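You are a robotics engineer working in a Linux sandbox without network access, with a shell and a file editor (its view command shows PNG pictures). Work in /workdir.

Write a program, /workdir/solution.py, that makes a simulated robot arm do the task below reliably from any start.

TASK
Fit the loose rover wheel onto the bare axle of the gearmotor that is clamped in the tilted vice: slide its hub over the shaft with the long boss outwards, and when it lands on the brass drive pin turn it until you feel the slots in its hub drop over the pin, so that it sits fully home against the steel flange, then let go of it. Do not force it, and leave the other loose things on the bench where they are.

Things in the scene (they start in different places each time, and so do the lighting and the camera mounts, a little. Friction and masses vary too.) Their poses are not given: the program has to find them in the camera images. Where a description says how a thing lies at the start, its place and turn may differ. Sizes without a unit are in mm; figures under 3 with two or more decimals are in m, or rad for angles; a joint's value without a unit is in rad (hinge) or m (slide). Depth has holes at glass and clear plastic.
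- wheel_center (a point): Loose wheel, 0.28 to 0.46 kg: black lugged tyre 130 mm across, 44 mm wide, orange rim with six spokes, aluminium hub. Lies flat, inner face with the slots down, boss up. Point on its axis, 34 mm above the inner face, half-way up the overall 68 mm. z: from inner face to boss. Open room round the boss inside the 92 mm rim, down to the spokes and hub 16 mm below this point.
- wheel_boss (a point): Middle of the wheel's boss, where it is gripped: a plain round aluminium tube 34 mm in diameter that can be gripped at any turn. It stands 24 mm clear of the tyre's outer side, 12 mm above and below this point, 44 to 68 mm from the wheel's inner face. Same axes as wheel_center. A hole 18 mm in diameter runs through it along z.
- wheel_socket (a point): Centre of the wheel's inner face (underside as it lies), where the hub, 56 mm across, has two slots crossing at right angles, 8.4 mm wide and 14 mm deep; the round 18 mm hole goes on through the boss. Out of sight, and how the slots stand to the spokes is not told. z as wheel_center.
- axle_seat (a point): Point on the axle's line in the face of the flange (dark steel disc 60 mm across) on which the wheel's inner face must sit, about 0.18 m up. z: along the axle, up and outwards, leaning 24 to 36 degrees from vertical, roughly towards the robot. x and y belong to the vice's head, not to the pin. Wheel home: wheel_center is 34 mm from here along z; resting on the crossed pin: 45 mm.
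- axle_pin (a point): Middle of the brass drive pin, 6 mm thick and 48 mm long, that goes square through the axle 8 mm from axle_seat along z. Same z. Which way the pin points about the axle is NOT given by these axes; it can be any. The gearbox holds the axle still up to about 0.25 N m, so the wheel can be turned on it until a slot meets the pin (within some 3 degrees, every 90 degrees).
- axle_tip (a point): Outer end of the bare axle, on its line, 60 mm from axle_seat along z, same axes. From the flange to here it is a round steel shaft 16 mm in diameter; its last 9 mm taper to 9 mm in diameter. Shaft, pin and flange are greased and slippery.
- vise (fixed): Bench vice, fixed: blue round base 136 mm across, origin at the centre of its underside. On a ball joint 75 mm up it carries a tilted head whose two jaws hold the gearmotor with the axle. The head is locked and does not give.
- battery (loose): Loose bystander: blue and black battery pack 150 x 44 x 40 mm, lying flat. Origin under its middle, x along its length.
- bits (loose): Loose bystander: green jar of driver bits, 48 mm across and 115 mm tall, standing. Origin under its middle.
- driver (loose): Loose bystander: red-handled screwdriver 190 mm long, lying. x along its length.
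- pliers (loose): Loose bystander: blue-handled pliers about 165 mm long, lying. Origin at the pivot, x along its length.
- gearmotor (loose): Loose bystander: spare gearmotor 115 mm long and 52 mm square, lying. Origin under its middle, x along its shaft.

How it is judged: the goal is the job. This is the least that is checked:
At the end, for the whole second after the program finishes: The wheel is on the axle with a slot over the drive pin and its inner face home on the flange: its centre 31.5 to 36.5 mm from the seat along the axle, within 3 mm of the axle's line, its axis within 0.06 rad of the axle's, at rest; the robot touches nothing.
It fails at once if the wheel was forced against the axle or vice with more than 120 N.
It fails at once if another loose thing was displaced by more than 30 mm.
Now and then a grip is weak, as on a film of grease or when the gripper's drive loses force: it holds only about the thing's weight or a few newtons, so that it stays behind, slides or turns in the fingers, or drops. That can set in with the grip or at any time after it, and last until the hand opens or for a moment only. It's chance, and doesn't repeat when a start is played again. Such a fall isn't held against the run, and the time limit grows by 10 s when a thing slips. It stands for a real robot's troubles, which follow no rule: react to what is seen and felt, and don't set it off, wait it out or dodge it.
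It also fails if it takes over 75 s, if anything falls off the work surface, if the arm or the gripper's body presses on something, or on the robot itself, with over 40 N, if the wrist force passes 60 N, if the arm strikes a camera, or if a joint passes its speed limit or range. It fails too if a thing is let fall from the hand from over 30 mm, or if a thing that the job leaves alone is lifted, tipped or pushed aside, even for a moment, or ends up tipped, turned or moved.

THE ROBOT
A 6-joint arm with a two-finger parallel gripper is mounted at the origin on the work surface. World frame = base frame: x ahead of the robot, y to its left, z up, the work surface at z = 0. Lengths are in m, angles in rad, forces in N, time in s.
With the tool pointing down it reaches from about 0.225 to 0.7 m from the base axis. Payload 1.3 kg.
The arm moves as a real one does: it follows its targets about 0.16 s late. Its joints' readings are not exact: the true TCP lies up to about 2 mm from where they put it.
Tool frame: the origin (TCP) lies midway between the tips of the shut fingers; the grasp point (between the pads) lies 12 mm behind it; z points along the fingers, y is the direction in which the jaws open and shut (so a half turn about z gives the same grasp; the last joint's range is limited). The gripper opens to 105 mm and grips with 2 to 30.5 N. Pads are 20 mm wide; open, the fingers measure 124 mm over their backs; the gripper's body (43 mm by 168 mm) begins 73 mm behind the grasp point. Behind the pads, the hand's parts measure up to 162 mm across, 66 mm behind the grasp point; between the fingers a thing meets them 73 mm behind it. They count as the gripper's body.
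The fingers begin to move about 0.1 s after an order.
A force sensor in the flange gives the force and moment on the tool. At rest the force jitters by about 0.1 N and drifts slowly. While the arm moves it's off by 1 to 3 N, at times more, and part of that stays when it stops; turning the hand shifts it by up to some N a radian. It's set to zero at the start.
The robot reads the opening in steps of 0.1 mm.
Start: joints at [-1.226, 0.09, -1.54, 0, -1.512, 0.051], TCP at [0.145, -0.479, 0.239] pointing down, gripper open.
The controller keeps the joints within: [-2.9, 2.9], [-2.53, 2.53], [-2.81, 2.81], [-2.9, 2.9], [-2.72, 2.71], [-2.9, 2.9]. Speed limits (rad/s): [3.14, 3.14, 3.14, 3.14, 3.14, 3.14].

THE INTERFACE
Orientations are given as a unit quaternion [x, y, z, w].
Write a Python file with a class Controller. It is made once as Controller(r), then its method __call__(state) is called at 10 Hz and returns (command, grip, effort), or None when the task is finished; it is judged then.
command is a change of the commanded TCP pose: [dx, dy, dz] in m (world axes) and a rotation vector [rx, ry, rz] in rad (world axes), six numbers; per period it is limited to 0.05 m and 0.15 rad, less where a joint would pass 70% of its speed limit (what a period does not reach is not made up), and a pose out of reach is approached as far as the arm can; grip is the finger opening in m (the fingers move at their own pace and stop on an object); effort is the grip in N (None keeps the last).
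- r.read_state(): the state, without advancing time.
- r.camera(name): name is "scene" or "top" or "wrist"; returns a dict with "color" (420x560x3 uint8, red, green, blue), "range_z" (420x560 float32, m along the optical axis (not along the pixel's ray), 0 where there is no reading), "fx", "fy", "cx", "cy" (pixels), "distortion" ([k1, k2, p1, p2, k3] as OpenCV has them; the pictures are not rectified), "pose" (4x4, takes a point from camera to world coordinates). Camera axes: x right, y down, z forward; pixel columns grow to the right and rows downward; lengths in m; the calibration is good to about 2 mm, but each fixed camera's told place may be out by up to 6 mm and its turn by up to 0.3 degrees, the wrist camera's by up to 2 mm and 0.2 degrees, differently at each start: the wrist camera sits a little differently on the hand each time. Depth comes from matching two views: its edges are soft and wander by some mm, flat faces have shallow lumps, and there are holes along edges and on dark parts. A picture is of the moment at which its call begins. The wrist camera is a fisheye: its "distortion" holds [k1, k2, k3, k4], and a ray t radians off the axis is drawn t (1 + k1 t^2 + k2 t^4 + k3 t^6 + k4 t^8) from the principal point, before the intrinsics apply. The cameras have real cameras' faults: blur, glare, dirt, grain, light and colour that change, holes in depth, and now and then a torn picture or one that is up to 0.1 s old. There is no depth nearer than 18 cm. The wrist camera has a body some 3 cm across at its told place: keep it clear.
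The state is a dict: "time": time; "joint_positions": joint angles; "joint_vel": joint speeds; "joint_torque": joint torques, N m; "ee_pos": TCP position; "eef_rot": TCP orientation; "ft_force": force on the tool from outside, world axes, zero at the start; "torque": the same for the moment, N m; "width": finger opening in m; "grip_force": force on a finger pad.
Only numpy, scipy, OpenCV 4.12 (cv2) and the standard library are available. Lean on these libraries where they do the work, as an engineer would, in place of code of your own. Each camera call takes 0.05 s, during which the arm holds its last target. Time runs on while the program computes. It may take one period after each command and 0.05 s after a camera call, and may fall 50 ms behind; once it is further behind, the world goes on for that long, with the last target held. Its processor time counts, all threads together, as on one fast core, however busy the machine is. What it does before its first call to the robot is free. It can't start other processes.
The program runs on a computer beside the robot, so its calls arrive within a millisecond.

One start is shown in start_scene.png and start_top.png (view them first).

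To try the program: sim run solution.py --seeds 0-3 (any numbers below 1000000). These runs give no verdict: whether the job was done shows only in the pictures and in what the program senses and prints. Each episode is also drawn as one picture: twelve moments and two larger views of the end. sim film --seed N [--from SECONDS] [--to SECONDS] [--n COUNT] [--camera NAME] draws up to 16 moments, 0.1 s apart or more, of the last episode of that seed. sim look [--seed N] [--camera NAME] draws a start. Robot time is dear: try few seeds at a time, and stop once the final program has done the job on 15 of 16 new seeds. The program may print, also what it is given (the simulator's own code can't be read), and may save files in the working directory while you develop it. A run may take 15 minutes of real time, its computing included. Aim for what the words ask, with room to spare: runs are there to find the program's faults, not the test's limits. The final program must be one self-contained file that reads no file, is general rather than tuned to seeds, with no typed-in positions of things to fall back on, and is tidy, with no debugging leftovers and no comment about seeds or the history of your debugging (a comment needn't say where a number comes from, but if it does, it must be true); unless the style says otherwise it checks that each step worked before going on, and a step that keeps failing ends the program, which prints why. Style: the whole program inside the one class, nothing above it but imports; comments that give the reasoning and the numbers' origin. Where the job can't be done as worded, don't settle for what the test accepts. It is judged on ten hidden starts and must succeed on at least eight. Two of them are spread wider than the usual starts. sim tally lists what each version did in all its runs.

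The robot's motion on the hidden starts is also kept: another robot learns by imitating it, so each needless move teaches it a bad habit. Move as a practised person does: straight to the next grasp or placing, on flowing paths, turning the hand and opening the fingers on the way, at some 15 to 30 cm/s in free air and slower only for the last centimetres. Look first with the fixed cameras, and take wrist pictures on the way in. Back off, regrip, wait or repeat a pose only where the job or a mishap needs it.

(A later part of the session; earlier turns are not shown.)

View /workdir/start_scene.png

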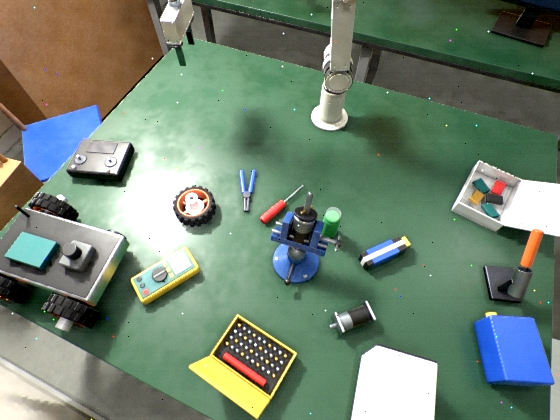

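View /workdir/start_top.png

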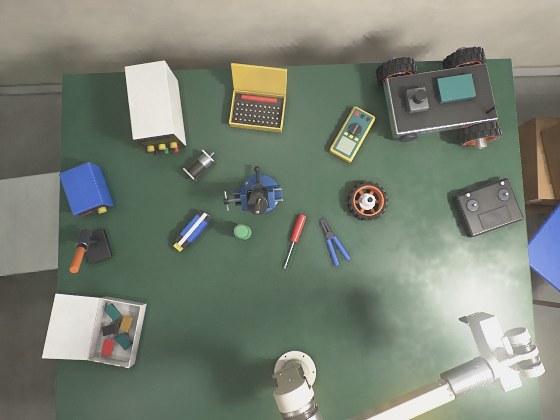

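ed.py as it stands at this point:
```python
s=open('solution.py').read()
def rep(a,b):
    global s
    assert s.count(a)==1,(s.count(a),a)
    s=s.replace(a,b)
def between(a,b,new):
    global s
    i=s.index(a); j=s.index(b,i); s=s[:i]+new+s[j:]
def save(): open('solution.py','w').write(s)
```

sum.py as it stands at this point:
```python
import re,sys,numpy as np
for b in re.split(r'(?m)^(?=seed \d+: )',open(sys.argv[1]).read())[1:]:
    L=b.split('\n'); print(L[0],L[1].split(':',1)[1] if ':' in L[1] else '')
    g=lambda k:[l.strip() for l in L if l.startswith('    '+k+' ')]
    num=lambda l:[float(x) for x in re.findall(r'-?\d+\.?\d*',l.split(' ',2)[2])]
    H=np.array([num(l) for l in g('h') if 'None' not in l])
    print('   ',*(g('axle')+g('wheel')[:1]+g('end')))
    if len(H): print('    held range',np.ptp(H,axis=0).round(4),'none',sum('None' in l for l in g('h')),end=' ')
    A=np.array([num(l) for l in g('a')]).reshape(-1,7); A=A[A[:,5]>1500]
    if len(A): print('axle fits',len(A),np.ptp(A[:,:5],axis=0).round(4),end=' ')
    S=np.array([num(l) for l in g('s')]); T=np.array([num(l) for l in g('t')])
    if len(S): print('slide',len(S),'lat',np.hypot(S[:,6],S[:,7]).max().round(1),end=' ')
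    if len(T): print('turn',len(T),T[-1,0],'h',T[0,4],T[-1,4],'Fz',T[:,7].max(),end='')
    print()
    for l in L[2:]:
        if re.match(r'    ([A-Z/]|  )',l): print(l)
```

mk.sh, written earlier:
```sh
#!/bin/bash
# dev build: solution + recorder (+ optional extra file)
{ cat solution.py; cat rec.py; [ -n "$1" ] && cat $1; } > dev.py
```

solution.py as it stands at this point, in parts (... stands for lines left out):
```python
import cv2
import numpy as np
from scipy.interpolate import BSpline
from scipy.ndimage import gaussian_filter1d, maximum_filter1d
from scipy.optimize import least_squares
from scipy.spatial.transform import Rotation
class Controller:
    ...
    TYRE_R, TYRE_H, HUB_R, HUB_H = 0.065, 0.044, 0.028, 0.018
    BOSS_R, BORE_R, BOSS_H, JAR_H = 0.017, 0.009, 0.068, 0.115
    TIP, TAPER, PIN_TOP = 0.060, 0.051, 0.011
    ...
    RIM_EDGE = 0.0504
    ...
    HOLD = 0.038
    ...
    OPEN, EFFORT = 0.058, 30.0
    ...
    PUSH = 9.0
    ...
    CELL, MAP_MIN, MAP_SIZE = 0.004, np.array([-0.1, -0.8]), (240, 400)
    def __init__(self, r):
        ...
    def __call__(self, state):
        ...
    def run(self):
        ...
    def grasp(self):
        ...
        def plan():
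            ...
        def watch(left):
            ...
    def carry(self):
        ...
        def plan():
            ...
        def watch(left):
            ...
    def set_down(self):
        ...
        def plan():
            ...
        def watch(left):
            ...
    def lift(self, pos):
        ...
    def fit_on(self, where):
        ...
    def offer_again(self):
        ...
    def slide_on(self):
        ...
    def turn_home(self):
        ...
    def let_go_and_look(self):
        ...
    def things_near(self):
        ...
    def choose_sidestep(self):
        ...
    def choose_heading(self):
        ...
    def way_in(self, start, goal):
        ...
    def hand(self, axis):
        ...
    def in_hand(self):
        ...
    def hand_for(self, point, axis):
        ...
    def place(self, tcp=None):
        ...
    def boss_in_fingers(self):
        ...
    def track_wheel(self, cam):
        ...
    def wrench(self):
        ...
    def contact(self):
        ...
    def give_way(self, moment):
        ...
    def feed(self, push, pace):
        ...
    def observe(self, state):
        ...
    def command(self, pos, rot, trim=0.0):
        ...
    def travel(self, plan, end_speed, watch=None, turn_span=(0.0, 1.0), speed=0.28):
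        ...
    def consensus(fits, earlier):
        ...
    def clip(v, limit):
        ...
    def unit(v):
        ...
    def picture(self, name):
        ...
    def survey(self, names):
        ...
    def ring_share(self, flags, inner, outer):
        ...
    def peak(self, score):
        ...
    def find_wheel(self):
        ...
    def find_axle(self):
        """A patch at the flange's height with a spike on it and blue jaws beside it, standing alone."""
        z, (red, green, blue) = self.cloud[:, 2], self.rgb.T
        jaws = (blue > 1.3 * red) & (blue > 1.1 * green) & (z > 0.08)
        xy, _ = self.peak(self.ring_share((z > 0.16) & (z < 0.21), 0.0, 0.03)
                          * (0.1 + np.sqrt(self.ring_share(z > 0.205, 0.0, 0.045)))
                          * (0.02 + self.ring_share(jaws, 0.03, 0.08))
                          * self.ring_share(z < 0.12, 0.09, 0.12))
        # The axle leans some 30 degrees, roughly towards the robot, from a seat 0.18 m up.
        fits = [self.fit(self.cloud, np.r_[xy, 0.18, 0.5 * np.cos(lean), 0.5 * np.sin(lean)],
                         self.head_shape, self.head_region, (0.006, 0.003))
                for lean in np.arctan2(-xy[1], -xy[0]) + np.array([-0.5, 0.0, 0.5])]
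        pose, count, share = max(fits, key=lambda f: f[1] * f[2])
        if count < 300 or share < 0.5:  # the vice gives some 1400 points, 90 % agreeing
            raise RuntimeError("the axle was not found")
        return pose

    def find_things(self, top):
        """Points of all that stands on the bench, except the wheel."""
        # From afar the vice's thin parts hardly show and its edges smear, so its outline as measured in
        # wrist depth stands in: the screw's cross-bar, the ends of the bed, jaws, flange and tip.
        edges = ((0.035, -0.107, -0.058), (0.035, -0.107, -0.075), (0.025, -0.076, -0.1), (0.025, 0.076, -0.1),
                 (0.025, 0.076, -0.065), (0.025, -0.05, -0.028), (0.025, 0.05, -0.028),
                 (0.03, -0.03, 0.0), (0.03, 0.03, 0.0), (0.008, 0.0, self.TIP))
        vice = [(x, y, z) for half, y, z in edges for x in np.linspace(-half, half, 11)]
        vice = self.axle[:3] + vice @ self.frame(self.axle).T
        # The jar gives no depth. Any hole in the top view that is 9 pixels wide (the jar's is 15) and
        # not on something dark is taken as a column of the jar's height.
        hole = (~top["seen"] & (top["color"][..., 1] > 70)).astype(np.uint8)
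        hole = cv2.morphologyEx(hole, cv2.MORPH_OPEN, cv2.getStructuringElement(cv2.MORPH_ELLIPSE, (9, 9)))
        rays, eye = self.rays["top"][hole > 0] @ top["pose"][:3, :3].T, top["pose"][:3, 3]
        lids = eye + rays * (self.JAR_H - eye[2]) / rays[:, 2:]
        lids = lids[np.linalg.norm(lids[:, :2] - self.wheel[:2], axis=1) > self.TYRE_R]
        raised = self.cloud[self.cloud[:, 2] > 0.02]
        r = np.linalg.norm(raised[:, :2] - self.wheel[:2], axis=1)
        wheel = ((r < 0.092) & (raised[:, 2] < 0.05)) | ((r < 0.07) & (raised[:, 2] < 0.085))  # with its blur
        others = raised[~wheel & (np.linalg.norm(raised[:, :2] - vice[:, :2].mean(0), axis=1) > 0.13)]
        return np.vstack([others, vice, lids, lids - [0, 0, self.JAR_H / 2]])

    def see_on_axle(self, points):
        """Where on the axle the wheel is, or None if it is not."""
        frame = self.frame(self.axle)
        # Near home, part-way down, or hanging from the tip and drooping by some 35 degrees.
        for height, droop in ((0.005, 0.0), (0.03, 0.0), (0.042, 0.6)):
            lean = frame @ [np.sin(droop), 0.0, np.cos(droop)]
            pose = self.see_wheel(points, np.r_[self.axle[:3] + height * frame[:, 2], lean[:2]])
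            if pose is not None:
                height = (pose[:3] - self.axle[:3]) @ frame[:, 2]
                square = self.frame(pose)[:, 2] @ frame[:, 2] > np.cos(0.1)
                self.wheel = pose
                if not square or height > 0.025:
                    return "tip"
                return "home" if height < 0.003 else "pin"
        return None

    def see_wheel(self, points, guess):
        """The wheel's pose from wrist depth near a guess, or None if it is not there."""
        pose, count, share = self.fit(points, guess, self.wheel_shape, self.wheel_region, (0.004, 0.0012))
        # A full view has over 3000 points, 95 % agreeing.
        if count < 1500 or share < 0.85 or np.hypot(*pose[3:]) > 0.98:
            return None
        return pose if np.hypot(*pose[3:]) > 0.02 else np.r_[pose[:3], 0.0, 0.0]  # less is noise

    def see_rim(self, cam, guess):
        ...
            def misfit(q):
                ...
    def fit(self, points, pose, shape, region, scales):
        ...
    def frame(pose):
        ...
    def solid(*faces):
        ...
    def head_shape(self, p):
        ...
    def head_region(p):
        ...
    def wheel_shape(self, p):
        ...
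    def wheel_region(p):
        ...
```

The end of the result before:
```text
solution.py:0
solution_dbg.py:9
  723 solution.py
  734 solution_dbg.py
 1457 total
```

```bash
cd /workdir; sed -n 1,440p solution.py; awk 'length>120{print FILENAME": "FNR}' solution.py
```

```text
import cv2
import numpy as np
from scipy.interpolate import BSpline
from scipy.ndimage import gaussian_filter1d, maximum_filter1d
from scipy.optimize import least_squares
from scipy.spatial.transform import Rotation


class Controller:
    """Fits the loose wheel onto the axle in the vice.

    The fixed cameras find wheel and axle to some 6 mm. The wrist camera refines each on the way
    in and also measures the wheel in the hand, so its own mounting error cancels between the
    two. Sliding on and finding the slot go by force. A last look, with the hand off, checks that
    the wheel is home. The job is one generator that yields a command each period.

    A pose of wheel or axle is five numbers: its origin (centre of the wheel's inner face, or the
    axle's seat) and the x and y of its unit axis. "Height" is that of the wheel's inner face over
    the seat, along the axle.
    """

    # Sizes from the task's description.
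    TYRE_R, TYRE_H, HUB_R, HUB_H = 0.065, 0.044, 0.028, 0.018
    BOSS_R, BORE_R, BOSS_H, JAR_H = 0.017, 0.009, 0.068, 0.115
    TIP, TAPER, PIN_TOP = 0.060, 0.051, 0.011
    # Radius of the edge between orange rim and black tyre, measured in wrist pictures.
    RIM_EDGE = 0.0504
    # Finger tips over the inner face: 30 mm of boss between the pads, 20 mm to spare over the
    # spokes, and the gripper's body (85 mm behind the tips) stays above the 115 mm jar.
    HOLD = 0.038
    # This opening leaves 12 mm each side of the boss, and the fingers' backs fit the 92 mm rim.
    OPEN, EFFORT = 0.058, 30.0
    # Push along the axle: enough to spring into a slot, far below the 60 N wrist limit.
    PUSH = 9.0
    # Plan-view grid for the coarse search; it covers what the arm can reach ahead of it.
    CELL, MAP_MIN, MAP_SIZE = 0.004, np.array([-0.1, -0.8]), (240, 400)

    def __init__(self, r):
        self.r = r
        self.rays = {}
        self.cmd_pos = None
        self.grip = self.OPEN
        self.program = self.run()

    def __call__(self, state):
        self.observe(state)
        try:
            return next(self.program, None)
        except RuntimeError as why:
            print(f"Stopped at {self.time:.1f} s: {why}.")
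            return None

    # ------------------------------------------------------------------ the job

    def run(self):
        top = self.survey(("top", "scene"))
        self.axle, self.wheel = self.find_axle(), self.find_wheel()
        if self.wheel is None:
            raise RuntimeError("no wheel lying boss up was found")
        self.things = self.find_things(top)
        self.picture("wrist")  # builds the fisheye's ray table before the arm is under way
        where = "bench"
        for _ in range(6):
            if where == "bench":
                self.heading, self.sidestep = self.choose_heading(), self.choose_sidestep()
            if (yield from self.grasp()) and (where != "bench" or (yield from self.carry())):
                yield from self.fit_on(where)
            where = yield from self.let_go_and_look()
            if where == "home":
                print("The wheel is home on the flange.")
                return
            print(f"At {self.time:.1f} s the wheel is on the {where}, not home.")
        raise RuntimeError("the wheel is not home after six grasps")

    def grasp(self):
        """Comes in along the wheel's axis and grips the boss. True if the boss is then held."""
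        self.grip, first, fits = self.OPEN, self.wheel, []
        over = (self.cmd_pos - self.wheel[:3]) @ self.frame(self.wheel)
        # From afar the hand stays high until it is over the wheel: clear of the jar, and far enough
        # off for the camera to get depth.
        afar = np.hypot(*over[:2]) > 0.08 and self.wheel[2] < 0.1
        stations = (0.25, 0.10) if afar else (max(over[2] - 0.015, 0.11), 0.085)
        way_in = self.way_in(self.cmd_pos, self.wheel[:3]) if afar else []

        def plan():
            axis = self.frame(self.wheel)[:, 2]
            return way_in + [self.wheel[:3] + h * axis for h in (*stations, self.HOLD)], self.hand(axis)

        def watch(left):
            if 0.06 < left < 0.2:
                pose = self.see_wheel(self.picture("wrist")["points"], self.wheel)
                # On the way down, a stale picture would put the wheel below where it can be.
                if pose is not None and pose[2] > first[2] - 0.01:
                    fits.append(pose)
                    self.wheel = self.consensus(fits[-3:], first)
            # A wheel that does not lie flat is not reached for until the wrist camera has confirmed it.
            return left < 0.075 and not fits and first[2] < 0.1 and first[3:].any()

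        if (yield from self.travel(plan, 0.03, watch=watch, turn_span=(0.0, 0.75))):
            return False
        # The fingers start 0.1 s late and need 0.2 s more, in which the arm catches up.
        self.grip = 0.0
        for _ in range(10):
            self.zero = self.wrench()
            yield self.command(self.cmd_pos, self.cmd_rot)
            if self.state["width"] < 2 * self.BOSS_R + 0.002:
                break
        # The depth camera's bias, some 2 mm, is the same for wheel and axle. So the height of the
        # grip is taken from depth, and the rim gives the place across the hand and later changes.
        rim_z = (self.pos - self.wheel[:3]) @ self.frame(self.wheel)[:, 2] - self.TYRE_H
        self.held = np.array([0.0, 0.0, rim_z, 0.0])
        seen = self.see_rim(self.picture("wrist"), self.held)
        if seen is not None:
            self.held = seen
        self.rim_bias = np.clip(rim_z - self.held[2], -0.003, 0.003) if fits else 0.0
        self.sightings = [self.held]
        return self.boss_in_fingers()

    def carry(self):
        """Takes the wheel to just over the axle's tip. False if it was lost or set down again."""
        start, gripped, first, fits = self.cmd_pos, self.held, self.axle, []

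        def plan():
            seat, axis = self.axle[:3], self.frame(self.axle)[:, 2]
            pos, rot = self.hand_for(seat + self.TIP * axis, axis)
            side = np.r_[(start - seat)[:2], 0.0]
            side = self.unit(side - axis * (side @ axis))
            # Up past the height of jar and handle, then in from the side with the wheel's face some
            # 40 mm over the tip, so that the leading camera sees the vice ahead of the tyre.
            return self.lift(start) + [pos + 0.045 * axis + 0.13 * side, pos + 0.04 * axis, pos + 0.014 * axis], rot

        def watch(left):
            cam = self.picture("wrist")
            if not self.track_wheel(cam):
                return "lost"
            # A failing grip is renewed if the wheel's place is nearer than the axle, or if the wheel
            # has swung; a slide late on the way is just allowed for.
            failing = self.held[2] - gripped[2] > 0.004 or self.state["grip_force"] < 0.3 * self.EFFORT
            if failing and np.linalg.norm(self.pos - start) < left or abs(self.held[3]) > 0.12:
                return "slipping"
            if 0.07 < left < 0.27:
                pose, count, share = self.fit(cam["points"], self.axle, self.head_shape,
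                                              self.head_region, (0.004, 0.001))
                if count > 1500 and share > 0.75:  # a full view has some 3000 points, 90 % agreeing
                    fits.append(pose)
                    self.axle = self.consensus(fits[-5:], first)

        mishap = yield from self.travel(plan, 0.04, watch=watch, turn_span=(0.33, 0.85), speed=0.24)
        if mishap:
            print(f"At {self.time:.1f} s the wheel is {mishap}.")
        if mishap == "slipping":
            yield from self.set_down()
        return not mishap

    def set_down(self):
        """Takes a slipping wheel back to its place, allowing for how it now sits in the fingers."""
        axis, start = self.frame(self.wheel)[:, 2], self.cmd_pos

        def plan():
            pos, rot = self.hand_for(self.wheel[:3] + 0.002 * axis, axis)
            low, top = self.lift(pos)
            return ([top, low] if start[2] > 0.17 else [low] if start[2] > low[2] else []) + [pos], rot

        def watch(left):
            held = self.track_wheel(self.picture("wrist"))
            # It may be down before the hand is, or never have left the bench.
            return not held or (self.pos + self.rot.apply(self.in_hand()[0]))[2] < self.wheel[2] + 0.006

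        yield from self.travel(plan, 0.03, watch=watch, turn_span=(0.0, 0.6), speed=0.24)

    def lift(self, pos):
        """Control points of the way up from the wheel's place."""
        return [pos + np.r_[self.sidestep, 0.03], np.r_[pos[:2] + self.sidestep, 0.27]]

    def fit_on(self, where):
        """Slides the held wheel down the axle and turns it until it is home, or the grip fails."""
        outcome = {"bench": None, "tip": "stuck", "pin": "landed"}[where]
        for _ in range(3):
            if outcome == "stuck":
                yield from self.offer_again()
            if outcome != "landed":
                outcome = yield from self.slide_on()
            if outcome == "landed":
                yield from self.turn_home()
            if outcome != "stuck":
                return
            print(f"At {self.time:.1f} s the hub does not go on.")
        raise RuntimeError("the hub will not go over the shaft")

    def offer_again(self):
        """Draws the wheel off the shaft along its own axis and squares it up over the tip."""
        axis = self.frame(self.axle)[:, 2]
        own = (self.rot * self.in_hand()[1]).apply([0.0, 0.0, -1.0])
        off = self.cmd_pos + (self.TIP + 0.02 - self.place()[2]) * own
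        pos, rot = self.hand_for(self.axle[:3] + (self.TIP + 0.014) * axis, axis)
        yield from self.travel(lambda: ([off, off, pos], rot), 0.03, turn_span=(0.5, 1.0), speed=0.08)

    def slide_on(self):
        """Returns "landed" (on pin or flange), "stuck" (higher up) or "lost"."""
        frame = self.frame(self.axle)
        at, readings = np.array([0.0, 0.0, self.place(self.cmd_pos)[2]]), []
        # The last millimetres of free air, slowly: the arm closes in on the axle's line, and the
        # force sensor, which the turned hand has shifted by up to 10 N, is given a new zero.
        while len(readings) < 3 or (np.hypot(*self.place()[:2]) > 0.0015 and len(readings) < 8):
            at[2] = max(at[2] - 0.0035, self.TIP + 0.003)
            yield self.command(*self.hand_for(self.axle[:3] + frame @ at, frame[:, 2]), trim=0.3)
            readings.append(self.wrench())
        self.zero = np.mean(readings[-2:], 0)
        blocked = 0
        for _ in range(150):
            (force, moment), height = self.contact(), self.place()[2]
            if not self.boss_in_fingers():
                return "lost"
            if height < self.PIN_TOP + 0.004 and force[2] > 0.5 * self.PUSH or height < 0.005:
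                return "landed"
            at += self.give_way(moment)
            if force[2] > 0.6 * self.PUSH:
                blocked += 1
                if blocked % 4 == 0 and not self.track_wheel(self.picture("wrist")):
                    return "lost"
                if height > self.TAPER and blocked > 3:
                    # The hub's face is on the tip: spiral outwards, 4.5 mm a turn (the bore is
                    # 9 mm wider than the tip), until the tip finds the bore.
                    angle = np.sqrt(4.2 * (blocked - 3))
                    at[:2] += 0.0015 * np.array([np.cos(angle), np.sin(angle)])
                if blocked > (50 if height > self.TAPER else 25):
                    return "stuck" if height > 0.025 else "landed"
            # 25 mm/s over the taper, 50 mm/s down the shaft, 10 mm/s onto the pin.
            pace = 0.0025 if at[2] > self.TAPER else np.clip((at[2] - self.PIN_TOP - 0.001) / 2, 0.001, 0.005)
            at[2] -= self.feed(force[2], pace)
            yield self.command(*self.hand_for(self.axle[:3] + frame @ at, frame[:, 2]))
        return "stuck" if self.place()[2] > 0.025 else "landed"

    def turn_home(self):
        """Turns the wheel under a light push until a slot takes the pin and the hub meets the flange."""
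        frame = self.frame(self.axle)
        # The fingers centre the boss in y; what the camera reads there is its own mounting error.
        offset = self.in_hand()[0] * [1, 0, 1]
        centre, rot = self.cmd_pos + self.cmd_rot.apply(offset), self.cmd_rot
        way = 1.0 if self.state["joint_positions"][5] > 0 else -1.0  # towards the last joint's middle
        turned, firm, on_pin = 0.0, 0, []
        for _ in range(110):
            (force, moment), height = self.contact(), self.place()[2]
            # Heights are good to 3 mm and pin and flange are 11 mm apart, so half-way tells them apart.
            low = height < self.PIN_TOP / 2
            level = np.median(on_pin[-8:]) if on_pin else height
            entering = low or height < level - 0.001
            firm = firm + 1 if entering and force[2] > 0.6 * self.PUSH else 0
            if firm >= (2 if height < 0.003 else 8) and low:
                break
            # Well past the flange's level, or a slot and a half round, the fingers are only sliding
            # on the boss; the look that follows tells how the wheel stands.
            if (height < -0.007 or abs(turned) > 2.3 or abs(self.state["joint_positions"][5]) > 2.75
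                    or not self.boss_in_fingers()):
                break
            if firm >= 8:  # it only settled a little, and still rides on the pin
                on_pin, firm = [], 0
            if entering:
                # The round pin bears on the slot's edge: turn the way it pushes.
                turned += np.clip(0.12 * moment[2], -0.02, 0.02)
            else:
                if force[2] > 0.4 * self.PUSH:
                    on_pin.append(height)
                # Sliding on the pin takes up to 0.01 N m per N of push. Clearly more than that, right
                # at the start, means it landed on a slot's edge and is climbing away from the slot.
                if abs(turned) < 0.25 and force[2] > self.PUSH and way * moment[2] < -0.06 - 0.011 * force[2]:
                    way = -way
                # A slot shows as a loss of the push, which slows and stops the turn.
                turned += way * 0.05 * np.clip(force[2] / (0.6 * self.PUSH) - 0.2, 0, 1)
            advance = self.feed(force[2], 0.0018 if on_pin and not low else 0.001)
            centre = centre + frame @ (self.give_way(moment) - [0.0, 0.0, advance])
            now = Rotation.from_rotvec(turned * frame[:, 2]) * rot
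            yield self.command(centre - now.apply(offset), now)

    def let_go_and_look(self):
        """Opens, draws back and finds the wheel: "home", or on the "pin", "tip" or "bench"."""
        # Fingers that have lost the boss open only a little: spread inside the rim of a wheel that
        # hangs askew, they would hook it.
        clear = self.state["width"] + 0.004
        self.grip = self.OPEN if self.boss_in_fingers() else min(clear + 0.004, self.OPEN)
        self.heading = self.cmd_rot.apply([1.0, 0.0, 0.0])
        for _ in range(5):
            yield self.command(self.cmd_pos, self.cmd_rot)
            if self.state["width"] > clear:
                break
        # Depth begins 18 cm from the camera, so the finger tips go 0.13 m over the wheel's inner face.
        back, axis = -self.cmd_rot.apply([0.0, 0.0, 1.0]), self.frame(self.axle)[:, 2]
        at_axle = np.linalg.norm(self.cmd_pos - self.axle[:3] - self.TIP * axis) < 0.09
        rise = 0.13 - ((self.cmd_pos - self.axle[:3]) @ axis if at_axle else self.cmd_pos[2] - self.wheel[2])
        if rise > 0.005:
            end, rot = self.cmd_pos + rise * back, self.cmd_rot
            yield from self.travel(lambda: ([end], rot), 0.04, speed=0.2)
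        self.grip = self.OPEN
        for attempt in range(10):
            yield self.command(self.cmd_pos, self.cmd_rot)
            points = self.picture("wrist")["points"]
            where = self.see_on_axle(points) if at_axle else None
            if where:
                return where
            if at_axle and attempt < 2:
                continue
            # A fallen wheel may still be moving, so it must be seen twice at one place.
            before = self.wheel
            pose = self.see_wheel(points, before) if before[2] < 0.05 else None
            if pose is None:
                self.survey(("top", "scene", "wrist"))
                pose = self.find_wheel()
            if pose is not None:
                self.wheel = pose
                if np.linalg.norm(pose[:3] - before[:3]) < 0.008:
                    return "bench"
        raise RuntimeError("the wheel is neither on the axle nor lying boss up within reach")

    # ------------------------------------------------------------------ hand and wheel

    def things_near(self):
        """Points of the other things near the wheel, from the wheel's origin."""
        near = self.things - self.wheel[:3]
        return near[np.hypot(near[:, 0], near[:, 1]) < 0.14]

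    def choose_sidestep(self):
        """The small sideways part of the lift that keeps the tyre 20 mm from things, if it needs one."""
        near, steps = self.things_near(), np.mgrid[-4:5, -4:5].reshape(2, -1).T * 0.01
        cost = 0.05 * (steps ** 2).sum(1)
        for raised in np.arange(0.02, 0.15, 0.02):
            beside = near[(near[:, 2] > raised - 0.005) & (near[:, 2] < raised + self.TYRE_H + 0.01), :2]
            centres = steps * (1 - np.exp(-raised / 0.035))  # how the lift's curve takes up the sidestep
            gap = np.linalg.norm(centres[:, None] - beside, axis=2).min(1, initial=1.0) - self.TYRE_R
            cost += np.maximum(0.02 - gap, 0) ** 2
        return steps[cost.argmin()]

    def choose_heading(self):
        """The way the camera's side of the hand faces while it holds the wheel.

        Towards the vice, so that the camera sees the axle during the carry, and a little outwards
        to spare the last joint; turned from that only if camera or hand would come near something.
        """
        wish = self.unit(self.axle[:2] - self.wheel[:2]) + 0.5 * self.unit(self.wheel[:2])
        outward = np.arctan2(self.wheel[1], self.wheel[0])
        wish = np.clip(np.angle(complex(*wish) * np.exp(-1j * outward)), -1.9, 1.9) + outward
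        near, choices = np.vstack([self.things_near(), np.ones((3, 3))]), []
        for swing in (0.0, 0.3, -0.3, 0.6, -0.6, 0.9, -0.9):
            if abs(wish + swing - outward) < 2.5:
                x, y, z = Rotation.from_euler("z", -wish - swing).apply(near).T
                # What the hand sweeps on its way down: the body, 43 x 168 mm from 85 mm over the
                # tips, and the 3 cm camera, 82 mm ahead, 21 mm aside and 144 mm over them.
                body = self.solid(np.abs(x) - 0.022, np.abs(y) - 0.084, self.HOLD + 0.085 - z)
                camera = self.solid(np.abs(x - 0.05) - 0.047, np.abs(y - 0.021) - 0.015, self.HOLD + 0.129 - z)
                gap = np.sort(np.minimum(body, camera))[2]  # one or two stray points do not count
                choices.append((min(gap, 0.015), -abs(swing), wish + swing))
        gap, _, angle = max(choices)
        if gap < -0.003:
            raise RuntimeError("there is no room for the hand where the wheel lies")
        return np.array([np.cos(angle), np.sin(angle), 0.0])

    def way_in(self, start, goal):
        """Control points that round the bend over the goal, and keep the fingers over the axle's tip."""
        tip = self.axle[:3] + self.TIP * self.frame(self.axle)[:, 2]
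        line = (goal - start)[:2]
        bend, passing = max(0.5, 1 - 0.2 / np.linalg.norm(line)), (tip - start)[:2] @ line / (line @ line)
        stops = [(bend, 0.25)]
        if 0 < passing < 1 and np.linalg.norm(start[:2] + passing * line - tip[:2]) < 0.11:
            stops = sorted([(bend, tip[2] + 0.055), (passing, tip[2] + 0.055)])
        return [np.r_[start[:2] + share * line, z] for share, z in stops]

    def hand(self, axis):
        """Orientation with the fingers pointing against the axis and tool x towards the heading."""
        x = self.unit(self.heading - axis * (self.heading @ axis))
        return Rotation.from_matrix(np.c_[x, np.cross(x, axis), -axis])

    def in_hand(self):
        """Centre of the wheel's inner face in the tool frame, and the wheel's pitch between the pads."""
        # The rim gives the pitch to some 0.3 degrees; less than one degree is taken as none.
        pitch = Rotation.from_euler("y", self.held[3] if abs(self.held[3]) > 0.017 else 0.0)
        return self.held[:3] + pitch.apply([0.0, 0.0, self.TYRE_H + self.rim_bias]), pitch

    def hand_for(self, point, axis):
        """The hand's pose that puts the held wheel's inner face at the point, square to the axis."""
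        offset, pitch = self.in_hand()
        rot = self.hand(axis) * pitch.inv()
        return point - rot.apply(offset), rot

    def place(self, tcp=None):
        """Where the held wheel's inner face is in the axle's frame."""
        face = (self.pos if tcp is None else tcp) + self.rot.apply(self.in_hand()[0])
        return (face - self.axle[:3]) @ self.frame(self.axle)

    def boss_in_fingers(self):
        return abs(self.state["width"] - 2 * self.BOSS_R) < 0.005

    def track_wheel(self, cam):
        """Follows the wheel in the hand. False once it has left the fingers."""
        seen = self.see_rim(cam, self.sightings[-1])
        if seen is not None:
            self.sightings.append(seen)
            steady = np.median(self.sightings[-3:], 0)
            self.held = steady if np.linalg.norm((seen - steady)[:3]) < 0.002 else seen
        return self.boss_in_fingers()

    def wrench(self):
        return np.r_[self.state["ft_force"], self.state["torque"]]

    def contact(self):
        """Force and moment since the last zero, in the axle's frame."""
        return (self.wrench() - self.zero).reshape(2, 3) @ self.frame(self.axle)

    def give_way(self, moment):
        """A sideways step that eases what the shaft presses on the hub, beyond 2 N."""
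        # The moment, over the 0.17 m from sensor to hub (from logged contacts), tells the side force
        # with less noise than the force reading, and drifts less as the hand turns.
        side = np.array([-moment[1], moment[0], 0.0]) / 0.17
        return self.clip(1e-4 * (side - self.clip(side, 2.0)), 0.0008)

    def feed(self, push, pace):
        """Advance along the axle in one period: the pace while free, then closing in on PUSH."""
        # In contact the arm gives some 8 N/mm and answers 0.26 s late, hence the low gain.
        if push < 0.35 * self.PUSH:
            return pace
        return max((self.PUSH - push) * 7e-5, -0.001)

    # ------------------------------------------------------------------ motion

    def observe(self, state):
        self.state, self.time = state, state["time"]
        self.pos, self.rot = np.array(state["ee_pos"]), Rotation.from_quat(state["eef_rot"])
        if self.cmd_pos is None:
            self.cmd_pos, self.cmd_rot, self.lag = self.pos, self.rot, np.zeros(6)
        self.waited = 0.0

    def command(self, pos, rot, trim=0.0):
        """The step to a pose.

        Commands are changes, so the commanded pose is kept here. In free air, trim pulls it towards
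        the measured pose plus the expected lag, which takes out sag and steps the arm did not make.
        """
        miss = (Rotation.from_rotvec(self.lag[3:]) * self.rot * self.cmd_rot.inv()).as_rotvec()
        self.cmd_pos = self.cmd_pos + trim * (self.pos + self.lag[:3] - self.cmd_pos)
        self.cmd_rot = Rotation.from_rotvec(trim * miss) * self.cmd_rot
        move = self.clip(pos - self.cmd_pos, 0.05)
        turn = self.clip((rot * self.cmd_rot.inv()).as_rotvec(), 0.15)
```

```bash
cd /workdir; cp solution_dbg.py solution.py; python3 - <<'E'
from ed import rep,between,save
between("        top = self.survey((","        self.things =",'''        for _ in range(3):
            top = self.survey(("top", "scene"))
            self.axle, self.wheel = self.find_axle(), self.find_wheel()
            if self.axle is not None and self.wheel is not None:
                break
        else:
            raise RuntimeError(f"the {'axle' if self.axle is None else 'wheel'} was not found")
''')
between("        if count < 300 or","    def find_things",'''        return pose if count > 300 and share > 0.5 else None  # the vice gives some 1400 points, 90 % agreeing

''')
between("            # A wheel that does not lie flat","        # The fingers start",'''            # From afar, a fallen wheel that leans on its boss looks like one that leans on a tool.
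            if left < 0.075 and not fits and first[2] < 0.1 and first[3:].any():
                raise RuntimeError("the wheel has fallen boss down, and there is no way here to turn it over")

        yield from self.travel(plan, 0.03, watch=watch, turn_span=(0.0, 0.75))
''')
rep("share < 0.85","share < 0.83")
rep("# A full view has over 3000 points, 95 % agreeing.","# A full view has over 3000 points, 95 % agreeing; upside down, under 80 % agree.")
rep('''        return [pos + np.r_[self.sidestep, 0.03], np.r_[pos[:2] + self.sidestep, 0.27]]''','''        # Beside the vice it must gain the tip's height first; further off it climbs on the way.
        top = np.interp(np.linalg.norm((pos - self.axle[:3])[:2]), (0.25, 0.45), (0.27, 0.23))
        return [pos + np.r_[self.sidestep, 0.03], np.r_[pos[:2] + self.sidestep, top]]''')
between("    def slide_on(","    def turn_home(",'''    def slide_on(self):
        """Slides the hub down the shaft. Returns "landed" (on pin or flange), "stuck" (higher up) or "lost"."""
        frame = self.frame(self.axle)
        home, rot = self.hand_for(self.axle[:3], frame[:, 2])
        at, readings = np.array([0.0, 0.0, self.place(self.cmd_pos)[2]]), []
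        # The last millimetres of free air, slowly: the arm closes in on the axle's line, and the
        # force sensor, which the turned hand has shifted by up to 10 N, is given a new zero.
        while len(readings) < 3 or (np.hypot(*self.place()[:2]) > 0.0015 and len(readings) < 8):
            at[2] = max(at[2] - 0.0035, self.TIP + 0.003)
            yield self.command(home + frame @ at, rot, trim=0.3)
            readings.append(self.wrench())
        self.zero = np.mean(readings[-2:], 0)
        blocked, deepest = 0, self.TIP
        for _ in range(120):
            (force, moment), height = self.contact(), self.place()[2]
            if not self.boss_in_fingers():
                return "lost"
            if height < self.PIN_TOP / 2 or (height < self.PIN_TOP + 0.004 and force[2] > 0.5 * self.PUSH):
                return "landed"
            if height < deepest - 0.005:
                blocked, deepest = 0, height
            if force[2] > 0.6 * self.PUSH:
                blocked += 1
                if blocked % 4 == 0:  # it may have slid in the fingers, and be lower than thought
                    self.track_wheel(self.picture("wrist"))
                if height > self.TAPER and blocked > 3:
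                    # The hub's face is on the tip. Spiral outwards by 4.5 mm a turn (half of what the
                    # bore is wider than the tip), out to 10 mm, until the tip finds the bore.
                    angle = np.sqrt(4.2 * (blocked - 3))
                    at[:2] += 0.0015 * np.array([np.cos(angle), np.sin(angle)])
                if blocked > (50 if height > self.TAPER else 20):
                    break
            # 25 mm/s over the taper, 50 mm/s down the shaft, 10 mm/s onto the pin.
            aim = self.place(self.cmd_pos)[2]
            pace = 0.0025 if aim > self.TAPER else np.clip((aim - self.PIN_TOP - 0.001) / 2, 0.001, 0.005)
            at += self.give_way(moment) - [0.0, 0.0, self.feed(force[2], pace)]
            yield self.command(home + frame @ at, rot)
            self.debug("s", at)
        return "stuck" if self.place()[2] > 0.025 else "landed"

''')
rep('"home" if height < 0.003 else "pin"','"home" if height < 0.004 else "pin"  # on the pin it stands at 11 mm')
rep('''            print(f"At {self.time:.1f} s the wheel is {mishap}.")
''','''            print(f"At {self.time:.1f} s the wheel is {mishap}.")
        elif not fits:
            print("The wrist camera did not see the axle; the rest of the error is left to the search by feel.")
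''')
rep("failing and np.linalg.norm(self.pos - start) < left or abs","(failing and np.linalg.norm(self.pos - start) < left) or abs")
rep("find wheel and axle to some 6 mm.","find wheel and axle to within 10 mm.")
rep('''        self.rays = {}
        self.cmd_pos = None
        self.grip = self.OPEN
''','''        self.rays = {}  # per camera, the ray of every pixel
        self.axle = self.wheel = None  # latest poses; the wheel's is where it lay before the grasp
        self.held = None  # the rim in the tool frame, as see_rim gives it
        self.cmd_pos = self.cmd_rot = None
        self.grip = self.OPEN
''')
rep("# 0.15 rad that" if False else "        fits = [self.fit(self.cloud, np.r_[xy, 0.18,","        fits = [self.fit(self.cloud, np.r_[xy, 0.18,")
save()
E
cp solution.py solution_dbg.py; cat > strip.py <<'E'
import re
s=open('solution_dbg.py').read()
s=re.sub(r"    def debug\(self, \*a\):\n        pass\n\n","",s)
s=re.sub(r"(?m)^ +self\.debug\(.*\n","",s)
open('solution.py','w').write(s)
E
python3 strip.py; sed -i 's/cat solution.py/cat solution_dbg.py/' t.sh mk.sh; grep -c "deepest" solution.py; sed -n '455,$p' solution.py; rm -f d/r*; ./mk.sh; sim run dev.py --seeds 30-33 > o.txt; python3 sum.py o.txt
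```

```text
3
        self.lag = 0.31 * np.exp(-self.waited / 0.1) * self.lag + np.r_[move, turn]
        return np.r_[move, turn], self.grip, self.EFFORT

    def travel(self, plan, end_speed, watch=None, turn_span=(0.0, 1.0), speed=0.28):
        """Follows a smooth curve through free air, turning the hand over a span of the way.

        plan() gives the curve's control points and the last orientation, and is asked every period,
        so the path follows the newest estimates. watch(metres left) may take a picture; if it
        returns something, the move ends with that.
        """
        start, start_rot = self.cmd_pos, self.cmd_rot
        grid = np.linspace(0, 1, 200)
        ramp = np.clip((grid - turn_span[0]) / (turn_span[1] - turn_span[0]), 0, 1)
        share = np.cumsum(np.minimum(np.minimum(ramp, 1 - ramp), 0.15))
        share /= share[-1]
        done, v, left = 0.0, 0.0, None
        while done < 1.0:
            mishap = watch(left) if watch and left else None
            if mishap:
                return mishap
            points, end_rot = plan()
            points = np.vstack([start, points])
            degree = min(2, len(points) - 1)
            knots = np.r_[[0] * degree, np.linspace(0, 1, len(points) - degree + 1), [1] * degree]
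            path = BSpline(knots, points, degree)(grid)
            arc = np.r_[0, np.cumsum(np.linalg.norm(np.diff(path, axis=0), axis=1))]
            length, dt = max(arc[-1], 1e-4), 0.1 + min(self.waited, 0.05)
            turn = (end_rot * start_rot.inv()).as_rotvec()
            # Speeds up at 0.6 m/s^2, takes bends at 0.7 and brakes for them and the end at 0.35;
            # slower still where the turn would pass the 0.15 rad that a period allows.
            legs = np.diff(arc)[:, None] + 1e-9
            bend = np.linalg.norm(np.diff(np.diff(path, axis=0) / legs, axis=0) / legs[1:], axis=1)
            squared = np.r_[np.maximum(0.7 / (bend + 1e-3), 0.01), 0.0] + 0.7 * (arc[1:] - done * length)
            allowed = np.sqrt(squared[arc[1:] >= done * length].min(initial=1.0)) - 0.175 * dt
            v = min(speed, v + 0.6 * dt, max(allowed, end_speed))
            turned = np.linalg.norm(turn) * np.diff(np.interp([done, done + v * dt / length], grid, share))[0]
            v *= 0.135 / max(turned, 0.135)
            done = min(1.0, done + v * dt / length)
            left = (1 - done) * length
            pos = np.array([np.interp(done * length, arc, c) for c in path.T])
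            yield self.command(pos, Rotation.from_rotvec(turn * np.interp(done, grid, share)) * start_rot, 0.3)

    @staticmethod
    def consensus(fits, earlier):
        """The median, which drops a stale or torn picture; the earlier estimate breaks a tie."""
        return np.median(fits if len(fits) % 2 else fits + [earlier], 0)

    @staticmethod
    def clip(v, limit):
        return v * min(1.0, limit / (np.linalg.norm(v) + 1e-12))

    @staticmethod
    def unit(v):
        return v / (np.linalg.norm(v) + 1e-12)

    # ------------------------------------------------------------------ seeing

    def picture(self, name):
        """A camera's picture, with its depth readings as points in the world."""
        cam = self.r.camera(name)
        self.waited += 0.05
        pose = np.asarray(cam["pose"])
        cam["K"] = np.array([[cam["fx"], 0, cam["cx"]], [0, cam["fy"], cam["cy"]], [0, 0, 1]])
        cam["distortion"] = np.asarray(cam["distortion"], float)
        if name not in self.rays:
            h, w = cam["range_z"].shape
            pixels = np.mgrid[:w, :h].T.reshape(-1, 1, 2).astype(np.float32)
            undistort = cv2.fisheye.undistortPoints if name == "wrist" else cv2.undistortPoints
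            xy = undistort(pixels, cam["K"], cam["distortion"]).reshape(h, w, 2)
            self.rays[name] = np.dstack([xy, np.ones((h, w), np.float32)])
            if name == "wrist":  # first taken at rest, so the two poses are of one moment
                self.mount = (self.rot.inv().as_matrix() @ pose[:3, :3], self.rot.inv().apply(pose[:3, 3] - self.pos))
        cam["seen"] = cam["range_z"] > 0
        cam["points"] = cv2.transform(self.rays[name] * cam["range_z"][..., None], pose[:3])[cam["seen"]]
        return cam

    def survey(self, names):
        """Gathers coloured points up to a little over the axle's tip, and their plan-view cells.

        Returns the first camera's picture.
        """
        cams = [self.picture(name) for name in names]
        for cam in cams:  # a camera's depth can be out by 1 %: scale it so that the bench is at z = 0
            eye, z = cam["pose"][:3, 3].astype(np.float32), cam["points"][::7, 2]
            cam["points"] = eye + (cam["points"] - eye) * eye[2] / (eye[2] - np.median(z[np.abs(z) < 0.03]))
        points = np.vstack([c["points"] for c in cams])
        rgb = np.vstack([cv2.GaussianBlur(c["color"], (3, 3), 0)[c["seen"]] for c in cams])
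        cell = ((points[:, :2] - self.MAP_MIN) / self.CELL).round().astype(int)
        keep = (cell >= 0).all(1) & (cell < self.MAP_SIZE).all(1) & (points[:, 2] > -0.02) & (points[:, 2] < 0.27)
        tool = (points - self.pos) @ self.rot.as_matrix()
        keep &= (tool[:, 2] > 0.01) | (np.hypot(tool[:, 0], tool[:, 1]) > 0.11)  # not the hand itself
        self.cloud, self.rgb = points[keep], rgb[keep].astype(np.float32)
        self.cells = np.ravel_multi_index(cell[keep].T, self.MAP_SIZE)
        return cams[0]

    def ring_share(self, flags, inner, outer):
        """For every cell, the share of flagged points among those in a ring round it."""
        n = int(outer / self.CELL) + 1
        r = np.hypot(*np.mgrid[-n:n + 1, -n:n + 1]) * self.CELL
        ring = ((r >= inner) & (r <= outer)).astype(np.float32)
        some, every = (cv2.filter2D(np.bincount(self.cells, w, np.prod(self.MAP_SIZE))
                                    .reshape(self.MAP_SIZE).astype(np.float32), -1, ring) for w in (flags, None))
        return np.maximum(some, 0) / (every + 5)

    def peak(self, score):
        """The best place within the arm's reach, and its score."""
        xy = np.moveaxis(np.indices(self.MAP_SIZE), 0, -1) * self.CELL + self.MAP_MIN
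        reach = np.linalg.norm(xy, axis=-1)
        score = score * ((reach > 0.2) & (reach < 0.8))
        best = np.unravel_index(score.argmax(), score.shape)
        return xy[best], score[best]

    def find_wheel(self):
        """A ring of the tyre's height with bench round it, a boss in it and an orange rim."""
        z, (red, green, blue) = self.cloud[:, 2], self.rgb.T
        orange = (red > 1.2 * green) & (red > 1.35 * blue) & (z < 0.08)
        xy, score = self.peak(self.ring_share((z > 0.025) & (z < 0.07), 0.046, 0.06)
                              * self.ring_share(z < 0.025, 0.074, 0.086)
                              * self.ring_share((z > 0.03) & (z < 0.09), 0.0, 0.017)
                              * (0.05 + self.ring_share(orange, 0.034, 0.05)))
        pose, _, share = self.fit(self.cloud, np.r_[xy, 0, 0, 0], self.wheel_shape, self.wheel_region, (0.004,))
        if score < 0.08 or share < 0.6:  # a wheel in full view scores 0.6 to 0.9, with 90 % agreeing
            return None
        if np.hypot(*pose[3:]) > 0.09:
            return pose if np.hypot(*pose[3:]) < 0.6 else None
        # These cameras cannot tell a tilt under 5 degrees. A level wheel lies on the bench, unless its
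        # tyre stands 24 mm high: then it is upside down, on its boss.
        return np.r_[pose[:2], 0.0, 0.0, 0.0] if pose[2] < 0.014 else None

    def find_axle(self):
        """A patch at the flange's height with a spike on it and blue jaws beside it, standing alone."""
        z, (red, green, blue) = self.cloud[:, 2], self.rgb.T
        jaws = (blue > 1.3 * red) & (blue > 1.1 * green) & (z > 0.08)
        xy, _ = self.peak(self.ring_share((z > 0.16) & (z < 0.21), 0.0, 0.03)
                          * (0.1 + np.sqrt(self.ring_share(z > 0.205, 0.0, 0.045)))
                          * (0.02 + self.ring_share(jaws, 0.03, 0.08))
                          * self.ring_share(z < 0.12, 0.09, 0.12))
        # The axle leans some 30 degrees, roughly towards the robot, from a seat 0.18 m up.
        fits = [self.fit(self.cloud, np.r_[xy, 0.18, 0.5 * np.cos(lean), 0.5 * np.sin(lean)],
                         self.head_shape, self.head_region, (0.006, 0.003))
                for lean in np.arctan2(-xy[1], -xy[0]) + np.array([-0.5, 0.0, 0.5])]
        pose, count, share = max(fits, key=lambda f: f[1] * f[2])
        return pose if count > 300 and share > 0.5 else None  # the vice gives some 1400 points, 90 % agreeing

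    def find_things(self, top):
        """Points of all that stands on the bench, except the wheel."""
        # From afar the vice's thin parts hardly show and its edges smear, so its outline as measured in
        # wrist depth stands in: the screw's cross-bar, the ends of the bed, jaws, flange and tip.
        edges = ((0.035, -0.107, -0.058), (0.035, -0.107, -0.075), (0.025, -0.076, -0.1), (0.025, 0.076, -0.1),
                 (0.025, 0.076, -0.065), (0.025, -0.05, -0.028), (0.025, 0.05, -0.028),
                 (0.03, -0.03, 0.0), (0.03, 0.03, 0.0), (0.008, 0.0, self.TIP))
        vice = [(x, y, z) for half, y, z in edges for x in np.linspace(-half, half, 11)]
        vice = self.axle[:3] + vice @ self.frame(self.axle).T
        # The jar gives no depth. Any hole in the top view that is 9 pixels wide (the jar's is 15) and
        # not on something dark is taken as a column of the jar's height.
        hole = (~top["seen"] & (top["color"][..., 1] > 70)).astype(np.uint8)
        hole = cv2.morphologyEx(hole, cv2.MORPH_OPEN, cv2.getStructuringElement(cv2.MORPH_ELLIPSE, (9, 9)))
        rays, eye = self.rays["top"][hole > 0] @ top["pose"][:3, :3].T, top["pose"][:3, 3]
        lids = eye + rays * (self.JAR_H - eye[2]) / rays[:, 2:]
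        lids = lids[np.linalg.norm(lids[:, :2] - self.wheel[:2], axis=1) > self.TYRE_R]
        raised = self.cloud[self.cloud[:, 2] > 0.02]
        r = np.linalg.norm(raised[:, :2] - self.wheel[:2], axis=1)
        wheel = ((r < 0.092) & (raised[:, 2] < 0.05)) | ((r < 0.07) & (raised[:, 2] < 0.085))  # with its blur
        others = raised[~wheel & (np.linalg.norm(raised[:, :2] - vice[:, :2].mean(0), axis=1) > 0.13)]
        return np.vstack([others, vice, lids, lids - [0, 0, self.JAR_H / 2]])

    def see_on_axle(self, points):
        """Where on the axle the wheel is, or None if it is not."""
        frame = self.frame(self.axle)
        # Near home, part-way down, or hanging from the tip and drooping by some 35 degrees.
        for height, droop in ((0.005, 0.0), (0.03, 0.0), (0.042, 0.6)):
            lean = frame @ [np.sin(droop), 0.0, np.cos(droop)]
            pose = self.see_wheel(points, np.r_[self.axle[:3] + height * frame[:, 2], lean[:2]])
            if pose is not None:
                height = (pose[:3] - self.axle[:3]) @ frame[:, 2]
                square = self.frame(pose)[:, 2] @ frame[:, 2] > np.cos(0.1)
                self.wheel = pose
                if not square or height > 0.025:
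                    return "tip"
                return "home" if height < 0.004 else "pin"  # on the pin it stands at 11 mm
        return None

    def see_wheel(self, points, guess):
        """The wheel's pose from wrist depth near a guess, or None if it is not there."""
        pose, count, share = self.fit(points, guess, self.wheel_shape, self.wheel_region, (0.004, 0.0012))
        # A full view has over 3000 points, 95 % agreeing; upside down, under 80 % agree.
        if count < 1500 or share < 0.83 or np.hypot(*pose[3:]) > 0.98:
            return None
        return pose if np.hypot(*pose[3:]) > 0.02 else np.r_[pose[:3], 0.0, 0.0]  # less is noise

    def see_rim(self, cam, guess):
        """The held wheel is too near for depth, so the edge of its orange rim is fitted in colour.

        Returns that circle's centre in the tool frame and its pitch about tool y (the pads allow no
        roll), or None if it is not seen.
        """
        turn, shift = self.mount
        angles, radii = np.radians(np.arange(0, 360, 4)), np.arange(0.030, 0.076, 0.0005)
        flat = np.dstack([np.outer(np.cos(angles), radii), np.outer(np.sin(angles), radii),
                          np.zeros((len(angles), len(radii)))])
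        rows = np.arange(len(angles))
        for scale in (0.002, 0.0004):
            spots = Rotation.from_euler("y", guess[3]).apply(flat.reshape(-1, 3)) + guess[:3] - shift
            pixels = cv2.fisheye.projectPoints((spots @ turn)[:, None], np.zeros(3), np.zeros(3),
                                               cam["K"], cam["distortion"])[0]
            strip = cv2.remap(cam["color"], pixels.reshape(len(angles), -1, 2).astype(np.float32), None,
                              cv2.INTER_LINEAR).astype(float)
            red, warm = gaussian_filter1d([strip[..., 0], strip[..., 0] - strip[..., 2]], 1.2)
            # Along each spoke of samples: the steepest fall of red that has orange just inside it
            # and 7 mm of dark tyre outside.
            inside = np.roll(red, 3, 1) - np.roll(maximum_filter1d(red, 13), -9, 1)
            orange = np.roll(maximum_filter1d(warm, 7), 3, 1) - np.roll(warm, -8, 1)
            fall = -np.gradient(red, axis=1) * ((inside > 12) & (orange > 12))
            fall[:, :6] = fall[:, -15:] = 0
            best = fall.argmax(1)
            found = fall[rows, best] > 2
            if found.sum() < 35:
                return None
            window = best[found, None] + np.arange(-3, 4)
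            weight = np.maximum(-np.gradient(red, axis=1)[rows[found, None], window], 0) ** 2
            sight = (spots.reshape(flat.shape)[rows[found, None], window] * weight[..., None]).sum(1)

            def misfit(q):
                normal = np.array([np.sin(q[3]), 0.0, np.cos(q[3])])
                hits = sight * ((q[:3] - shift) @ normal / (sight @ normal))[:, None] + shift
                return np.linalg.norm(hits - q[:3], axis=1) - self.RIM_EDGE

            guess = least_squares(misfit, guess, loss="cauchy", f_scale=scale, x_scale=[1, 1, 1, 30], max_nfev=15).x
        return guess if np.count_nonzero(np.abs(misfit(guess)) < 0.0008) >= 35 else None

    def fit(self, points, pose, shape, region, scales):
        """Fits a solid to depth points, coarse to fine. Returns pose, points near it, share that agree."""
        points = points[(np.abs(points - pose[:3].astype(np.float32)) < 0.11).all(1)]
        for scale in scales:
            near = points[region((points - pose[:3]) @ self.frame(pose))]
            if len(near) < 100:
                return pose, 0, 0.0
            some = near[::len(near) // 800 + 1]
            result = least_squares(lambda q: shape((some - q[:3]) @ self.frame(q)), pose, loss="cauchy",
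                                   f_scale=scale, x_scale=[1, 1, 1, 15, 15], max_nfev=12, ftol=1e-4)
            pose = result.x
        return pose, len(near), np.mean(np.abs(result.fun) < 2 * scale)

    @staticmethod
    def frame(pose):
        """Axes of a pose as columns: z its axis, y level (as the vice's jaws are)."""
        lean, way = np.arcsin(min(np.hypot(pose[3], pose[4]), 1.0)), np.arctan2(pose[4], pose[3])
        return Rotation.from_euler("ZY", [way, lean]).as_matrix()

    @staticmethod
    def solid(*faces):
        """Signed distance to a solid, from the signed distances to its square-set faces."""
        faces = np.array(faces)
        return np.sqrt((np.maximum(faces, 0) ** 2).sum(0)) + np.minimum(faces.max(0), 0)

    def head_shape(self, p):
        """Shaft, flange, motor and jaws, at the sizes they show in wrist depth (which rounds edges off)."""
        x, y, z = np.abs(p[:, 0]), np.abs(p[:, 1]), p[:, 2]
        r = np.hypot(x, y)
        return np.min([self.solid(r - 0.0073 + 0.39 * np.maximum(z - self.TAPER, 0), z - self.TIP, -z - 0.01),
                       self.solid(r - 0.0292, z, -z - 0.012),
                       self.solid(r - 0.0253, z),
                       self.solid(x - 0.0253, y - 0.050, 0.027 - y, z + 0.0284)], 0)

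    @staticmethod
    def head_region(p):
        return (np.abs(p[:, 0]) < 0.042) & (np.abs(p[:, 1]) < 0.062) & (p[:, 2] > -0.055) & (p[:, 2] < 0.07)

    def wheel_shape(self, p):
        """Tyre with rim (46 to 63 mm, between the lugs' tops and roots; edges rounded), boss and hub."""
        r, z = np.hypot(p[:, 0], p[:, 1]), p[:, 2]
        return np.min([self.solid(r - 0.060, 0.049 - r, z - self.TYRE_H + 0.003) - 0.003,
                       self.solid(r - self.BOSS_R, self.BORE_R - r, z - self.BOSS_H),
                       self.solid(r - self.HUB_R, z - self.HUB_H)], 0)

    @staticmethod
    def wheel_region(p):
        """Above the spokes, whose turn is not known."""
        return (np.hypot(p[:, 0], p[:, 1]) < 0.075) & (p[:, 2] > 0.022) & (p[:, 2] < 0.08)
seed 30: ran (16.49 s, 0.19 s of it while the program computed)  {'wrist_N': 22.47, 'joint_speed': 0.37}
    axle 0.0 [   0.4919    0.1042    0.1827   -0.544    -0.0431 1507.        0.9536] wheel 0.0 [ 0.4935  0.3922 -0.0044  0.0088  0.0062  0.8825  0.9606] end 15.1 [-0.0017 -0.0017  0.0004]
    held range [0.0002 0.0002 0.0005 0.0074] none 0 axle fits 5 [0.0007 0.0008 0.0009 0.0019 0.0091] slide 19 lat 2.7 turn 37 1380.6 h 8.7 -1.7 Fz 23.4
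    The wheel is home on the flange.
    /workdir/d/r48_60_19593.pkl
seed 31: ran (15.46 s, 0.11 s of it while the program computed)  {'wrist_N': 12.64, 'joint_speed': 0.33}
    axle 0.0 [   0.5311    0.057     0.186    -0.5088    0.0032 1395.        0.8926] wheel 0.0 [ 0.4412  0.3519 -0.0024 -0.0238  0.0179  0.553   0.9309] end 14.1 [-0.0013  0.0024  0.0001]
    held range [0.0002 0.0001 0.0003 0.0093] none 0 axle fits 5 [0.0014 0.0002 0.0014 0.0161 0.006 ] slide 19 lat 2.1 turn 31 1009.6 h 9.5 -1.4 Fz 14.6
    The wheel is home on the flange.
    /workdir/d/r52_55_19591.pkl
seed 32: ran (14.42 s, 0.22 s of it while the program computed)  {'wrist_N': 12.74, 'joint_speed': 0.35}
    axle 0.0 [   0.5045    0.0372    0.1851   -0.4971    0.0825 1358.        0.9293] wheel 0.0 [ 0.5158  0.4335 -0.0043  0.0087  0.0121  0.4979  0.9211] end 13.1 [-0.0008 -0.0018 -0.002 ]
    held range [0.0002 0.0001 0.0007 0.0137] none 0 axle fits 5 [0.0011 0.0006 0.0009 0.0074 0.0091] slide 20 lat 2.6 turn 11 118.9 h 7.9 -1.0 Fz 12.9
    The wheel is home on the flange.
    /workdir/d/r50_53_19590.pkl
seed 33: ran (12.97 s, 0.22 s of it while the program computed)  {'wrist_N': 11.84, 'joint_speed': 0.36}
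    axle 0.0 [   0.4943   -0.0158    0.1855   -0.5209    0.1085 1270.        0.9417] wheel 0.0 [ 0.5711 -0.2835 -0.0039 -0.0013  0.0137  0.7139  0.941 ] end 11.6 [-0.0004  0.004  -0.001 ]
    held range [0.0004 0.0002 0.0004 0.009 ] none 0 axle fits 6 [0.0016 0.0006 0.0006 0.0081 0.0077] slide 18 lat 3.2 turn 14 -251.6 h 10.3 -0.4 Fz 11.7
    The wheel is home on the flange.
    /workdir/d/r49_48_19586.pkl
```

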